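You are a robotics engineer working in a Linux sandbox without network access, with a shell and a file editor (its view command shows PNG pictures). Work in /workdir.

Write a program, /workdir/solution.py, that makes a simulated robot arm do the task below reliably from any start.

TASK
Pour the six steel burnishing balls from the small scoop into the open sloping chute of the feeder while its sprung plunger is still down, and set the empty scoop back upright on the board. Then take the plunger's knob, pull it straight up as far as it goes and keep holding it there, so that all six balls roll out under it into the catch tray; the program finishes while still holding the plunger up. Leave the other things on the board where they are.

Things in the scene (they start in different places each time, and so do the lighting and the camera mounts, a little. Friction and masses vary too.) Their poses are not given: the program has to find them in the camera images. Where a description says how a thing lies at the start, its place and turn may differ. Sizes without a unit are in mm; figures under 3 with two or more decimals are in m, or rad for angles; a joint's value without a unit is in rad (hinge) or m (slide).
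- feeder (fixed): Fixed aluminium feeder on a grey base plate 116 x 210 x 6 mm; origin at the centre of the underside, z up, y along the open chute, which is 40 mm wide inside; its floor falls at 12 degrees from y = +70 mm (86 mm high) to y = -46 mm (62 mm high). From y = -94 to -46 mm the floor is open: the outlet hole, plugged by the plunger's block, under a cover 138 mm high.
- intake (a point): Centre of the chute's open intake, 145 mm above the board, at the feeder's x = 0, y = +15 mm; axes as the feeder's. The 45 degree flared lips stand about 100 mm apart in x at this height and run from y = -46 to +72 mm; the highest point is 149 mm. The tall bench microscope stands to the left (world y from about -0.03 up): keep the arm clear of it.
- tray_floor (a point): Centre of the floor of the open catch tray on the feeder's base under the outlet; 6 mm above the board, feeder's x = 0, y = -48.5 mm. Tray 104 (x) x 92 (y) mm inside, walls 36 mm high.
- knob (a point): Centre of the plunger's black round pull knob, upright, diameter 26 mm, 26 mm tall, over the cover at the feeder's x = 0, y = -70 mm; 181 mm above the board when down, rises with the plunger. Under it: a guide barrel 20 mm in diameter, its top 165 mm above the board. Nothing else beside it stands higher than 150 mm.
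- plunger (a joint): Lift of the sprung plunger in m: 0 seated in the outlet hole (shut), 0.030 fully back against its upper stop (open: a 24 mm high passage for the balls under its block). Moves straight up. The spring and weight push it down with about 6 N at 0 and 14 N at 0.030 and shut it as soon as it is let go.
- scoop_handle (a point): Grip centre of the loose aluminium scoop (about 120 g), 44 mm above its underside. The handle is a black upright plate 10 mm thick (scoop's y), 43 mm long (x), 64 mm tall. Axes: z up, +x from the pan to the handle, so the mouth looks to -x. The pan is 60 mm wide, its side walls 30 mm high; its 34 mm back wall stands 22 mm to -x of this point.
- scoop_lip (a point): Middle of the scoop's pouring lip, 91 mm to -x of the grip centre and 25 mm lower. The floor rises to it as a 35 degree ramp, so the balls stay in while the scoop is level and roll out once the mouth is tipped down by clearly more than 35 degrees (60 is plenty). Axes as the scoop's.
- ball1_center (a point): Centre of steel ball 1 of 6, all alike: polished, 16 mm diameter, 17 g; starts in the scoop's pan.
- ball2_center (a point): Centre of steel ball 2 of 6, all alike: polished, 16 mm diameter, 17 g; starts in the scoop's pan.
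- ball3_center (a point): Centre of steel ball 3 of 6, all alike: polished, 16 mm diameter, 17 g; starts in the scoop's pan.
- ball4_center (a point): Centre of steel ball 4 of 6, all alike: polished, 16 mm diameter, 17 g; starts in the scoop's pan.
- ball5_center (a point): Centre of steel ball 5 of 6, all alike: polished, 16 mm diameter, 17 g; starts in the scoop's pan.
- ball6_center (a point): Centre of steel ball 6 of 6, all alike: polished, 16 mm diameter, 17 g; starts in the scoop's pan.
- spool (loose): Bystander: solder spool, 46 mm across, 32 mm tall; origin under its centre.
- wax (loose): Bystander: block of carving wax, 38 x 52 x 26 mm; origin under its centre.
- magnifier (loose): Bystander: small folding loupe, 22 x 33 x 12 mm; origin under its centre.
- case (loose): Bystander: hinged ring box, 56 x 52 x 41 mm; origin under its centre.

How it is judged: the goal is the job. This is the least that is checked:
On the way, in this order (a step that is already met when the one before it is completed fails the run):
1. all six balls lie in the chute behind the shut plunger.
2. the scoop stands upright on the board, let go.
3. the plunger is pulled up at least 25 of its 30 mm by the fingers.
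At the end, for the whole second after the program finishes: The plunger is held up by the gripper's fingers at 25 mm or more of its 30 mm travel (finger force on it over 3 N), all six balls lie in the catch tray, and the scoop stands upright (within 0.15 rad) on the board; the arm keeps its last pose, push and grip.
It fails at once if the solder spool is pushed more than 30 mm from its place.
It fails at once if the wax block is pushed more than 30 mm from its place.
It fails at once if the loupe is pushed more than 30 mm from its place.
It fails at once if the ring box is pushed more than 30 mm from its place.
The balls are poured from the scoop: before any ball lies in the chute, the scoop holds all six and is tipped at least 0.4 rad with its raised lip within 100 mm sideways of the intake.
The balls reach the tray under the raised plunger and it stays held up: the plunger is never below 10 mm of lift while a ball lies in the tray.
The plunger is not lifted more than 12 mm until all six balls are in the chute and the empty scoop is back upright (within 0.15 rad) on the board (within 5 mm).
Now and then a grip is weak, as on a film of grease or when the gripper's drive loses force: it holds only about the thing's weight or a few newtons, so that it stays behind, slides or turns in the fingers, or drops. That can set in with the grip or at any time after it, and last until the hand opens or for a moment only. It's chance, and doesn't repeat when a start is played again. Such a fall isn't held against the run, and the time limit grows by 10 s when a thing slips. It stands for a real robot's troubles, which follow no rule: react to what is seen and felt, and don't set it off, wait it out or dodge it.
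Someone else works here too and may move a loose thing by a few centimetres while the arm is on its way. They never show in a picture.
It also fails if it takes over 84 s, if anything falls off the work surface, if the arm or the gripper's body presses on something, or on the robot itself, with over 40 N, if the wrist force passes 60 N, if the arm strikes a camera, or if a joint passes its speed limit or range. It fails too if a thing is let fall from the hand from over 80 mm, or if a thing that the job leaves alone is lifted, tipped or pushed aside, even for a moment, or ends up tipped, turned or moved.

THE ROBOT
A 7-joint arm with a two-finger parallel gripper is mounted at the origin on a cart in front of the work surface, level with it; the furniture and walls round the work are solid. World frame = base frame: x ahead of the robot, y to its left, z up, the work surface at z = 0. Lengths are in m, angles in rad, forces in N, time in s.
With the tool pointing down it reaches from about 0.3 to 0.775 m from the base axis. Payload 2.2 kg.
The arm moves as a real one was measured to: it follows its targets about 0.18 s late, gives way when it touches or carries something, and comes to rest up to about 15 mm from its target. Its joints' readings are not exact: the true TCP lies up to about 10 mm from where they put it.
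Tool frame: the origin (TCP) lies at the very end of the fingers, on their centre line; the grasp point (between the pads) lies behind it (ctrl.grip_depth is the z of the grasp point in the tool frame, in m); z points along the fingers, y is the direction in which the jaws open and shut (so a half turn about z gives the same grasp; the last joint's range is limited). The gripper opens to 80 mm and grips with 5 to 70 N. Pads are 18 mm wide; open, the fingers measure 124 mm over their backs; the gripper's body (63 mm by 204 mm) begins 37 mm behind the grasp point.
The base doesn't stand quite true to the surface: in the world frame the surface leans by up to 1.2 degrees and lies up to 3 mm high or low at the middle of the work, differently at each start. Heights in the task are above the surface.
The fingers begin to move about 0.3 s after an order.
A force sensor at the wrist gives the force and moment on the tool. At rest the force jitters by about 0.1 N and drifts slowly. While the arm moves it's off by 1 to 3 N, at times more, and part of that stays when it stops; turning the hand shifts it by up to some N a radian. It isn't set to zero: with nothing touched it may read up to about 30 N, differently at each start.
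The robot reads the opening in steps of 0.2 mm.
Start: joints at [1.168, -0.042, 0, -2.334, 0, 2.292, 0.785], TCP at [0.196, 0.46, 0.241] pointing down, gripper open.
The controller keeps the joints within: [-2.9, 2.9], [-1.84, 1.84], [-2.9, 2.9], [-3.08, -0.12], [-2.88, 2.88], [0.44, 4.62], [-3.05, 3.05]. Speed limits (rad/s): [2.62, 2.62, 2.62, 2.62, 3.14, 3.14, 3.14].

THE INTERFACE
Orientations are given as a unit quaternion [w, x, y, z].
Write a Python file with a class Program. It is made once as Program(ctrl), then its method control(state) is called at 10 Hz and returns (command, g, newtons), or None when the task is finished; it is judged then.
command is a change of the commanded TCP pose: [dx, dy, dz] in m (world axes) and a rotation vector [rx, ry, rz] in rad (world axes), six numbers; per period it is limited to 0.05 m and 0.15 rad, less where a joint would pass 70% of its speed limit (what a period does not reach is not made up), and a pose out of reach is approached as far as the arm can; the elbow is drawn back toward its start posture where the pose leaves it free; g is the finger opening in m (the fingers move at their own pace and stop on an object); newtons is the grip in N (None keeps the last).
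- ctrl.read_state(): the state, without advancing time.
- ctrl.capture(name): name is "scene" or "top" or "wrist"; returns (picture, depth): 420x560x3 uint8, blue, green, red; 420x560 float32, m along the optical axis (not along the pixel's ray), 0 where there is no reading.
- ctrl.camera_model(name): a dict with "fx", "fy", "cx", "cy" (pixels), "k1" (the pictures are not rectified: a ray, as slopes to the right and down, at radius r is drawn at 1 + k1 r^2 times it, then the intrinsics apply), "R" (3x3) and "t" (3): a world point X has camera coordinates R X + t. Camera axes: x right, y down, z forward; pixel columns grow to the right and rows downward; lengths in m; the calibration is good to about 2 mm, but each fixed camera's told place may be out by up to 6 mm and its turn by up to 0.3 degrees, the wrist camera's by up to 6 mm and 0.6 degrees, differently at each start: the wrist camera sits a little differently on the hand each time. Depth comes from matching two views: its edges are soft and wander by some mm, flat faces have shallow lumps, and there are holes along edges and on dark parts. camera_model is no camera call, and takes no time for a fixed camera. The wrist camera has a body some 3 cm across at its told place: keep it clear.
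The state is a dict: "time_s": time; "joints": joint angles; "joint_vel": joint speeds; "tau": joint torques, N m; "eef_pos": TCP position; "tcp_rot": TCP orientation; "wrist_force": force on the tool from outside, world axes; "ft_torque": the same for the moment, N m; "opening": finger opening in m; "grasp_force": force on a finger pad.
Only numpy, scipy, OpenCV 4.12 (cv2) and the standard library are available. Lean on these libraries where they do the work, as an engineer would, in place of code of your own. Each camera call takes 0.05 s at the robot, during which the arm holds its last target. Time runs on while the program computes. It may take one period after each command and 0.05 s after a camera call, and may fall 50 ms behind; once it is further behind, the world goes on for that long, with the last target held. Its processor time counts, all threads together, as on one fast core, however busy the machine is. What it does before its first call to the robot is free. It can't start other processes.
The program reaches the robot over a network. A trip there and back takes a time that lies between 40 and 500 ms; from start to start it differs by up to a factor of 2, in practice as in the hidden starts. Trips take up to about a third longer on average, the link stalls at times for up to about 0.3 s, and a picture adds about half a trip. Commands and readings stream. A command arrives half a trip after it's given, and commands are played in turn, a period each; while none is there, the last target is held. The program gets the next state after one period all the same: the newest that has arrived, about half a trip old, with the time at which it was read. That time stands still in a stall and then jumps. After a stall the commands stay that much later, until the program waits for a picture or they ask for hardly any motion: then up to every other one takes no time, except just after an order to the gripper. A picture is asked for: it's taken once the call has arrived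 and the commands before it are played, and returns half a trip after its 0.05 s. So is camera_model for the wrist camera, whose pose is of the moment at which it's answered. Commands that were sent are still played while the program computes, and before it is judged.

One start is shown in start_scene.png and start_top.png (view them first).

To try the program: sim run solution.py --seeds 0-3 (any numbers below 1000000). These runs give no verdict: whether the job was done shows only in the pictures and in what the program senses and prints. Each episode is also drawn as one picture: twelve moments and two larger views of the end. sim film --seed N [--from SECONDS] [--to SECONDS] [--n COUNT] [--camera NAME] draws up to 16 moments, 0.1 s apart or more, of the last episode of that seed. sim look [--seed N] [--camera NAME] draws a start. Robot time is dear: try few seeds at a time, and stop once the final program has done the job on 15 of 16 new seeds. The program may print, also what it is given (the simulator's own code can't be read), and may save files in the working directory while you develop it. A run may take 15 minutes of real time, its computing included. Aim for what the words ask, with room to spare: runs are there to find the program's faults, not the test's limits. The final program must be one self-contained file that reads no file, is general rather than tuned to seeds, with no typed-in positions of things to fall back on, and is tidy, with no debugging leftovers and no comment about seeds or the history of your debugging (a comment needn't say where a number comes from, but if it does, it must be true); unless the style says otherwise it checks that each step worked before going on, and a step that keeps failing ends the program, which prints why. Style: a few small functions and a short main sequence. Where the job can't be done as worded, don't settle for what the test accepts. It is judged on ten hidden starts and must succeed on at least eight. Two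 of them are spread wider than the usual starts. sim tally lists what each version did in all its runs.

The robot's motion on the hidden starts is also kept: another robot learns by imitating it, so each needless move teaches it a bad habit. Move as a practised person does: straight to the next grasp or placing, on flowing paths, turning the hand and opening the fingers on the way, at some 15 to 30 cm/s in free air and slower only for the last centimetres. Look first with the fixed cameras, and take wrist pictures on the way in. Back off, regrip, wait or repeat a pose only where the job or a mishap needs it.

View /workdir/start_scene.png

View /workdir/start_top.png

```bash
cd /workdir; ls -la; sim --help; sim run --help; sim look --help; sim film --help; nproc; python3 -c "import matplotlib; print(matplotlib.__version__)"
```

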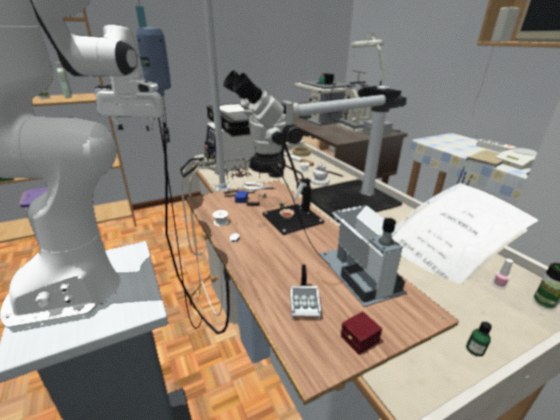

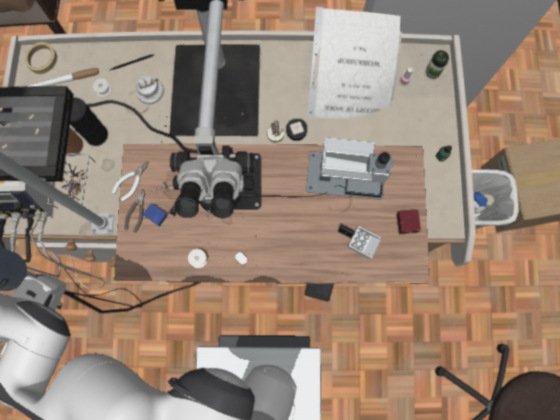

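```text
total 668
drwxr-xr-x  3 agent agent   4096 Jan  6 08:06 .
drwxr-xr-x 23 root  root    4096 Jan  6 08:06 ..
drwxr-xr-x  2 agent agent   4096 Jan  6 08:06 pics
-rw-r--r--  1 agent agent 385007 Jan  1  1970 start_scene.png
-rw-r--r--  1 agent agent 283347 Jan  1  1970 start_top.png
usage: sim [-h] {run,look,film,tally} ...

positional arguments:
  {run,look,film,tally}

options:
  -h, --help            show this help message and exit
usage: sim run [-h] [--seeds SEEDS] [--film] program

positional arguments:
  program

options:
  -h, --help     show this help message and exit
  --seeds SEEDS
  --film
usage: sim look [-h] [--seed SEED] [--camera CAMERA]

options:
  -h, --help       show this help message and exit
  --seed SEED
  --camera CAMERA
usage: sim film [-h] [--seed SEED] [--from START] [--to STOP] [--n N]
                [--camera CAMERA]

options:
  -h, --help       show this help message and exit
  --seed SEED
  --from START
  --to STOP
  --n N
  --camera CAMERA
4
Traceback (most recent call last):
  File "<string>", line 1, in <module>
    import matplotlib; print(matplotlib.__version__)
    ^^^^^^^^^^^^^^^^^
ModuleNotFoundError: No module named 'matplotlib'
```

```bash
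cd /workdir; mkdir -p dev; cat > dev/cap.py <<'E'
import numpy as np, pickle, time, os
class Program:
    def __init__(s, ctrl):
        s.c=ctrl
        d={}
        st=ctrl.read_state(); print(st, ctrl.grip_depth, [a for a in dir(ctrl) if a[0]!='_'])
        for n in ['scene','top','wrist']:
            d[n]=(ctrl.capture(n), ctrl.camera_model(n)); print(n,d[n][1], ctrl.read_state()['time_s'])
        d['st']=st
        i=0
        while os.path.exists(f'/workdir/dev/c{i}.pkl'): i+=1
        pickle.dump(d,open(f'/workdir/dev/c{i}.pkl','wb'))
    def control(s,st): return None
E
sim run dev/cap.py --seeds 0-7; ls dev pics; sim tally
```

```text
seed 0: ran (1.89 s)
  peaks (forces smoothed over 0.04 s; joint_speed as a share of its limit): {'wrist_N': 0.04, 'joint_speed': 0.0}
  printed:
    {'time_s': 0.0, 'joints': array([ 1.16789868e+00, -4.25456257e-02,  9.74136050e-05, -2.33357749e+00,
           -6.17736122e-08,  2.29245712e+00,  7.85402586e-01]), 'joint_vel': array([-0.00288291, -0.00145453, -0.00229793,  0.00070872,  0.00160559,
            0.00489932,  0.00043774]), 'tau': array([ -0.15634256, -26.74471595,  -0.15409079,  20.42732747,
             0.46513128,   2.17987146,   0.17771237]), 'eef_pos': array([0.19613359, 0.46030059, 0.2418881 ]), 'tcp_rot': array([-3.91171831e-04,  8.34266283e-01,  5.51361281e-01,  5.95675389e-04]), 'wrist_force': array([  4.18432788,   8.13426   , -13.63075265]), 'ft_torque': array([ 0.19962492, -0.2516559 , -0.09036639]), 'grasp_force': 0.0, 'opening': 0.08051} -0.0088 ['MotionError', 'camera_model', 'capture', 'grip_depth', 'read_state']
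    scene {'fx': 326.16407763377583, 'fy': 326.16407763377583, 'cx': 276.6908941767708, 'cy': 211.03617187940338, 'k1': 0.015054927562131571, 'R': array([[ 0.88775882, -0.45902798, -0.03431603],
           [-0.24124137, -0.40047545, -0.88398078],
           [ 0.39202919,  0.79304018, -0.46626215]]), 't': array([-0.44093177,  0.20016115,  0.76930385])} 0.125
    top {'fx': 539.283893563646, 'fy': 539.283893563646, 'cx': 277.22148649229274, 'cy': 214.42611730178774, 'k1': -0.15866913104172992, 'R': array([[ 2.56822499e-03, -9.99959367e-01, -8.64115479e-03],
           [-9.80641758e-01, -8.26528696e-04, -1.95808732e-01],
           [ 1.95793633e-01,  8.97675811e-03, -9.80604034e-01]]), 't': array([-0.03896228,  0.50840245,  1.34580249])} 0.2667
    wrist {'fx': 334.90896490548727, 'fy': 334.90896490548727, 'cx': 278.9897762446943, 'cy': 207.1968935357748, 'k1': -0.0135544022378505, 'R': array([[ 0.91950042, -0.39308519,  0.00173634],
           [-0.36457037, -0.85113043,  0.37771078],
           [-0.14699466, -0.34793824, -0.925922  ]]), 't': array([-0.00366221,  0.41487955,  0.5294829 ])} 0.5583
seed 1: ran (1.8 s)
  peaks (forces smoothed over 0.04 s; joint_speed as a share of its limit): {'wrist_N': 0.05, 'joint_speed': 0.0}
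  printed:
    {'time_s': 0.0, 'joints': array([ 1.16790003e+00, -4.25374816e-02,  1.00445811e-04, -2.33357611e+00,
            4.65292359e-07,  2.29246932e+00,  7.85399330e-01]), 'joint_vel': array([-2.48387394e-03, -8.20635942e-05,  3.17839142e-03,  3.25023356e-03,
            1.72184978e-03,  1.95792266e-03,  1.40655204e-03]), 'tau': array([ -0.44305821, -26.31606954,  -0.4345382 ,  20.65475952,
             0.50533196,   2.22409829,   0.17683622]), 'eef_pos': array([0.19613252, 0.46030377, 0.24188569]), 'tcp_rot': array([-3.92780984e-04,  8.34264273e-01,  5.51364317e-01,  5.97866627e-04]), 'wrist_force': array([ 1.23673828, -7.68904566, -3.51310444]), 'ft_torque': array([-0.08375217,  0.02515028, -0.09711673]), 'grasp_force': 0.0, 'opening': 0.08051} -0.0088 ['MotionError', 'camera_model', 'capture', 'grip_depth', 'read_state']
    scene {'fx': 326.16407763377583, 'fy': 326.16407763377583, 'cx': 276.6908941767708, 'cy': 211.03617187940338, 'k1': 0.015054927562131571, 'R': array([[ 0.8849025 , -0.46547553, -0.01673608],
           [-0.23823442, -0.42144019, -0.8750043 ],
           [ 0.40023983,  0.7782806 , -0.48382577]]), 't': array([-0.46457214,  0.20774854,  0.7437351 ])} 0.1167
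    top {'fx': 539.283893563646, 'fy': 539.283893563646, 'cx': 277.22148649229274, 'cy': 214.42611730178774, 'k1': -0.15866913104172992, 'R': array([[-0.01896574, -0.99980811,  0.00490363],
           [-0.98762175,  0.01797033, -0.1558215 ],
           [ 0.15570348, -0.0077982 , -0.98777306]]), 't': array([-0.04601132,  0.47598867,  1.3575219 ])} 0.2583
    wrist {'fx': 334.90896490548727, 'fy': 334.90896490548727, 'cx': 278.9897762446943, 'cy': 207.1968935357748, 'k1': -0.0135544022378505, 'R': array([[ 0.9195025 , -0.39308032,  0.00173676],
           [-0.36456665, -0.85113382,  0.37770674],
           [-0.14699087, -0.34793545, -0.92592365]]), 't': array([-0.00365902,  0.41488436,  0.52948119])} 0.4667
seed 2: ran (1.99 s)
  peaks (forces smoothed over 0.04 s; joint_speed as a share of its limit): {'wrist_N': 0.05, 'joint_speed': 0.0}
  printed:
    {'time_s': 0.0, 'joints': array([ 1.16790243e+00, -4.25471270e-02,  8.56637938e-05, -2.33357950e+00,
           -1.43685566e-06,  2.29246168e+00,  7.85400464e-01]), 'joint_vel': array([ 0.00177642,  0.00131045,  0.0018601 , -0.00175555,  0.00142969,
            0.00104726,  0.00055859]), 'tau': array([ -0.08475942, -26.83107309,  -0.11397487,  20.38258873,
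             0.47176567,   2.17474025,   0.1415365 ]), 'eef_pos': array([0.19613749, 0.46029928, 0.24188838]), 'tcp_rot': array([-3.92064047e-04,  8.34267649e-01,  5.51359210e-01,  5.97515566e-04]), 'wrist_force': array([ -0.31202903,  -2.98392484, -11.68009044]), 'ft_torque': array([ 0.11246255,  0.15737699, -0.04421284]), 'grasp_force': 0.0, 'opening': 0.08051} -0.0088 ['MotionError', 'camera_model', 'capture', 'grip_depth', 'read_state']
    scene {'fx': 326.16407763377583, 'fy': 326.16407763377583, 'cx': 276.6908941767708, 'cy': 211.03617187940338, 'k1': 0.015054927562131571, 'R': array([[ 0.88986071, -0.45623116,  0.0010208 ],
           [-0.21525389, -0.4218148 , -0.88075992],
           [ 0.40226071,  0.78353392, -0.47356195]]), 't': array([-0.45241907,  0.17891403,  0.76982231])} 0.225
    top {'fx': 539.283893563646, 'fy': 539.283893563646, 'cx': 277.22148649229274, 'cy': 214.42611730178774, 'k1': -0.15866913104172992, 'R': array([[-0.02889546, -0.99933324, -0.02231873],
           [-0.98042445,  0.0326851 , -0.1941638 ],
           [ 0.19476383,  0.01627138, -0.9807152 ]]), 't': array([-0.03462768,  0.49317239,  1.37020305])} 0.3917
    wrist {'fx': 334.90896490548727, 'fy': 334.90896490548727, 'cx': 278.9897762446943, 'cy': 207.1968935357748, 'k1': -0.0135544022378505, 'R': array([[ 0.91949657, -0.3930942 ,  0.00173594],
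           [-0.36457861, -0.85112703,  0.3777105 ],
           [-0.1469983 , -0.34793639, -0.92592212]]), 't': array([-0.00365067,  0.41487831,  0.5294812 ])} 0.65
seed 3: ran (1.87 s)
  peaks (forces smoothed over 0.04 s; joint_speed as a share of its limit): {'wrist_N': 0.05, 'joint_speed': 0.0}
  printed:
    {'time_s': 0.0, 'joints': array([ 1.16789370e+00, -4.25473942e-02, -9.33170410e-06, -2.33358104e+00,
            2.67187328e-06,  2.29246049e+00,  7.85400911e-01]), 'joint_vel': array([ 1.79877964e-04,  2.01972328e-03, -5.30760633e-04, -8.75651537e-04,
            7.71196194e-05, -2.21699639e-03,  1.44947968e-04]), 'tau': array([  0.44953731, -26.79061914,   0.42142029,  20.36155964,
             0.46523945,   2.19530189,   0.18234825]), 'eef_pos': array([0.19618411, 0.46027846, 0.24188775]), 'tcp_rot': array([-3.94324982e-04,  8.34297093e-01,  5.51314658e-01,  5.94540304e-04]), 'wrist_force': array([ 3.81947712, -0.05113316,  0.28681357]), 'ft_torque': array([-0.00062052, -0.05343484, -0.02844649]), 'grasp_force': 0.0, 'opening': 0.08051} -0.0088 ['MotionError', 'camera_model', 'capture', 'grip_depth', 'read_state']
    scene {'fx': 326.16407763377583, 'fy': 326.16407763377583, 'cx': 276.6908941767708, 'cy': 211.03617187940338, 'k1': 0.015054927562131571, 'R': array([[ 0.9023148 , -0.42932344,  0.03885095],
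           [-0.16755644, -0.43233363, -0.8860093 ],
           [ 0.39718113,  0.79294957, -0.46203694]]), 't': array([-0.44811136,  0.17688636,  0.75952361])} 0.1333
    top {'fx': 539.283893563646, 'fy': 539.283893563646, 'cx': 277.22148649229274, 'cy': 214.42611730178774, 'k1': -0.15866913104172992, 'R': array([[-0.01215172, -0.9998658 , -0.01098745],
           [-0.98002466,  0.01409052, -0.19837622],
           [ 0.19850442,  0.00835736, -0.98006436]]), 't': array([-0.04349419,  0.48750531,  1.35863182])} 0.3
    wrist {'fx': 334.90896490548727, 'fy': 334.90896490548727, 'cx': 278.9897762446943, 'cy': 207.1968935357748, 'k1': -0.0135544022378505, 'R': array([[ 0.91945706, -0.39318661,  0.00173199],
           [-0.36466264, -0.85109066,  0.37771133],
           [-0.14703695, -0.34792094, -0.92592179]]), 't': array([-0.00365732,  0.41487877,  0.5294832 ])} 0.5333
seed 4: ran (1.96 s)
  peaks (forces smoothed over 0.04 s; joint_speed as a share of its limit): {'wrist_N': 0.05, 'joint_speed': 0.0}
  printed:
    {'time_s': 0.0, 'joints': array([ 1.16790056e+00, -4.25371740e-02,  1.00781827e-04, -2.33357368e+00,
            7.72245423e-07,  2.29246841e+00,  7.85397361e-01]), 'joint_vel': array([-8.70525554e-04, -1.49063245e-03, -1.47449679e-03,  7.32877631e-04,
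            9.74817626e-04, -1.55984996e-04,  6.08920756e-05]), 'tau': array([ -0.29152628, -26.36795562,  -0.33070302,  20.62589377,
             0.46720494,   2.25814741,   0.13306508]), 'eef_pos': array([0.19613239, 0.46030466, 0.24188651]), 'tcp_rot': array([-3.93206610e-04,  8.34263548e-01,  5.51365414e-01,  5.98315187e-04]), 'wrist_force': array([-9.46524623, -0.75910974, -2.88180163]), 'ft_torque': array([ 0.01844204,  0.2862577 , -0.10652651]), 'grasp_force': 0.0, 'opening': 0.08051} -0.0088 ['MotionError', 'camera_model', 'capture', 'grip_depth', 'read_state']
    scene {'fx': 326.16407763377583, 'fy': 326.16407763377583, 'cx': 276.6908941767708, 'cy': 211.03617187940338, 'k1': 0.015054927562131571, 'R': array([[ 0.88702583, -0.46168238, -0.00587829],
           [-0.24326157, -0.45647933, -0.85583318],
           [ 0.39243978,  0.7605761 , -0.51721854]]), 't': array([-0.45923473,  0.19546102,  0.7619915 ])} 0.1417
    top {'fx': 539.283893563646, 'fy': 539.283893563646, 'cx': 277.22148649229274, 'cy': 214.42611730178774, 'k1': -0.15866913104172992, 'R': array([[-0.0748312 , -0.9971954 , -0.00127836],
           [-0.9796447 ,  0.0737535 , -0.18669942],
           [ 0.18627008, -0.0127186 , -0.98241625]]), 't': array([-0.02145996,  0.51514878,  1.34132217])} 0.325
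    wrist {'fx': 334.90896490548727, 'fy': 334.90896490548727, 'cx': 278.9897762446943, 'cy': 207.1968935357748, 'k1': -0.0135544022378505, 'R': array([[ 0.91950273, -0.39307977,  0.00173674],
           [-0.36456611, -0.85113401,  0.37770682],
           [-0.14699071, -0.34793561, -0.92592362]]), 't': array([-0.00366036,  0.41488438,  0.52948129])} 0.6167
seed 5: ran (1.98 s)
  peaks (forces smoothed over 0.04 s; joint_speed as a share of its limit): {'wrist_N': 0.05, 'joint_speed': 0.0}
  printed:
    {'time_s': 0.0, 'joints': array([ 1.16790126e+00, -4.25497521e-02,  1.00255424e-04, -2.33358211e+00,
            8.99381596e-07,  2.29245713e+00,  7.85396850e-01]), 'joint_vel': array([-0.00139665, -0.00279473,  0.00090714,  0.00016014,  0.00141782,
           -0.00355684, -0.00172828]), 'tau': array([ -0.19026111, -26.89877943,  -0.21399008,  20.31930294,
             0.45058568,   2.16373623,   0.1916413 ]), 'eef_pos': array([0.19613042, 0.4603003 , 0.24188817]), 'tcp_rot': array([-3.91290462e-04,  8.34263382e-01,  5.51365669e-01,  5.95310339e-04]), 'wrist_force': array([ 1.89964756, -9.58143818, -1.85962923]), 'ft_torque': array([-0.5650537 , -0.18965689,  0.41136739]), 'grasp_force': 0.0, 'opening': 0.08051} -0.0088 ['MotionError', 'camera_model', 'capture', 'grip_depth', 'read_state']
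    scene {'fx': 326.16407763377583, 'fy': 326.16407763377583, 'cx': 276.6908941767708, 'cy': 211.03617187940338, 'k1': 0.015054927562131571, 'R': array([[ 0.87580556, -0.48217518, -0.02171896],
           [-0.23011973, -0.37758025, -0.89692701],
           [ 0.42427529,  0.79053163, -0.44164491]]), 't': array([-0.45713084,  0.22767532,  0.72523849])} 0.1083
    top {'fx': 539.283893563646, 'fy': 539.283893563646, 'cx': 277.22148649229274, 'cy': 214.42611730178774, 'k1': -0.15866913104172992, 'R': array([[-0.03760288, -0.99908266, -0.02049041],
           [-0.97851023,  0.04097322, -0.20208642],
           [ 0.20274059,  0.01245105, -0.97915332]]), 't': array([-0.03436222,  0.50044458,  1.36532253])} 0.4667
    wrist {'fx': 334.90896490548727, 'fy': 334.90896490548727, 'cx': 278.9897762446943, 'cy': 207.1968935357748, 'k1': -0.0135544022378505, 'R': array([[ 0.91950269, -0.39307988,  0.0017366 ],
           [-0.36456566, -0.85113277,  0.37771006],
           [-0.14699215, -0.34793852, -0.92592229]]), 't': array([-0.0036528 ,  0.41487831,  0.52948141])} 0.6583
seed 6: ran (1.78 s)
  peaks (forces smoothed over 0.04 s; joint_speed as a share of its limit): {'wrist_N': 0.05, 'joint_speed': 0.0}
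  printed:
    {'time_s': 0.0, 'joints': array([ 1.16789848e+00, -4.25410576e-02,  1.00199745e-04, -2.33357614e+00,
           -1.81343454e-06,  2.29246773e+00,  7.85399788e-01]), 'joint_vel': array([ 0.00011399, -0.00198391, -0.00081971,  0.00130784,  0.00118519,
           -0.00036115, -0.00018054]), 'tau': array([ -0.39326389, -26.43293661,  -0.43496181,  20.56660274,
             0.44564862,   2.22162602,   0.15369009]), 'eef_pos': array([0.19613355, 0.46030329, 0.24188733]), 'tcp_rot': array([-3.92612660e-04,  8.34264478e-01,  5.51364006e-01,  5.99155895e-04]), 'wrist_force': array([-4.28405157, 10.79547507,  1.20933717]), 'ft_torque': array([0.27850959, 0.10658195, 0.0357097 ]), 'grasp_force': 0.0, 'opening': 0.08051} -0.0088 ['MotionError', 'camera_model', 'capture', 'grip_depth', 'read_state']
    scene {'fx': 326.16407763377583, 'fy': 326.16407763377583, 'cx': 276.6908941767708, 'cy': 211.03617187940338, 'k1': 0.015054927562131571, 'R': array([[ 0.8846838 , -0.46512379, -0.03153452],
           [-0.25224473, -0.42069828, -0.87142731],
           [ 0.39205505,  0.77889204, -0.48950998]]), 't': array([-0.45304973,  0.23047454,  0.75335549])} 0.1083
    top {'fx': 539.283893563646, 'fy': 539.283893563646, 'cx': 277.22148649229274, 'cy': 214.42611730178774, 'k1': -0.15866913104172992, 'R': array([[ 0.02350966, -0.99971436, -0.00430148],
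           [-0.98456008, -0.02240631, -0.17360704],
           [ 0.17346107,  0.00831651, -0.98480561]]), 't': array([-0.07025876,  0.48497597,  1.38212826])} 0.2667
    wrist {'fx': 334.90896490548727, 'fy': 334.90896490548727, 'cx': 278.9897762446943, 'cy': 207.1968935357748, 'k1': -0.0135544022378505, 'R': array([[ 0.91950267, -0.39307993,  0.00173676],
           [-0.36456606, -0.85113344,  0.37770818],
           [-0.14699129, -0.34793684, -0.92592306]]), 't': array([-0.00365939,  0.41488325,  0.52948222])} 0.4583
seed 7: ran (1.73 s)
  peaks (forces smoothed over 0.04 s; joint_speed as a share of its limit): {'wrist_N': 0.07, 'joint_speed': 0.0}
  printed:
    {'time_s': 0.0, 'joints': array([ 1.16789914e+00, -4.25500581e-02,  6.53277119e-05, -2.33358483e+00,
            8.37444173e-07,  2.29245767e+00,  7.85399541e-01]), 'joint_vel': array([ 5.73847811e-05, -6.48536436e-04,  2.17192822e-03, -1.87537701e-03,
            1.02505847e-03,  1.40990842e-03, -1.09978397e-03]), 'tau': array([ 1.10745170e-01, -2.69515979e+01, -4.26626265e-03,  2.03704923e+01,
            4.49898190e-01,  2.12829891e+00,  1.79922562e-01]), 'eef_pos': array([0.19614696, 0.4602922 , 0.2418872 ]), 'tcp_rot': array([-3.91362112e-04,  8.34274318e-01,  5.51349123e-01,  5.94135803e-04]), 'wrist_force': array([ 2.26306945, -7.58729459,  0.85109279]), 'ft_torque': array([-0.16888383, -0.0463461 ,  0.01004773]), 'grasp_force': 0.0, 'opening': 0.08051} -0.0088 ['MotionError', 'camera_model', 'capture', 'grip_depth', 'read_state']
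    scene {'fx': 326.16407763377583, 'fy': 326.16407763377583, 'cx': 276.6908941767708, 'cy': 211.03617187940338, 'k1': 0.015054927562131571, 'R': array([[ 0.86860019, -0.49531477, -0.01403526],
           [-0.22519219, -0.36935692, -0.90158968],
           [ 0.44138666,  0.7862816 , -0.43236451]]), 't': array([-0.45707059,  0.2170822 ,  0.74018798])} 0.1083
    top {'fx': 539.283893563646, 'fy': 539.283893563646, 'cx': 277.22148649229274, 'cy': 214.42611730178774, 'k1': -0.15866913104172992, 'R': array([[-0.01567206, -0.99984227,  0.00835556],
           [-0.98182964,  0.01380808, -0.18926143],
           [ 0.18911621, -0.01116985, -0.98189118]]), 't': array([-0.06771946,  0.4857128 ,  1.33914846])} 0.225
    wrist {'fx': 334.90896490548727, 'fy': 334.90896490548727, 'cx': 278.9897762446943, 'cy': 207.1968935357748, 'k1': -0.0135544022378505, 'R': array([[ 0.91948908, -0.39311171,  0.00173535],
           [-0.36459477, -0.85112054,  0.37770952],
           [-0.14700504, -0.34793248, -0.92592252]]), 't': array([-0.00365794,  0.41488016,  0.52948553])} 0.4083
8 run
dev:
c0.pkl
c1.pkl
c2.pkl
c3.pkl
c4.pkl
c5.pkl
c6.pkl
c7.pkl
cap.py

pics:
version 1, dev/cap.py: 8 runs, on seeds 0-7; peak wrist force 0 N, highest fall 0 mm, largest shift of a thing to be left alone 0 mm
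The program as it stands hasn't run.
```

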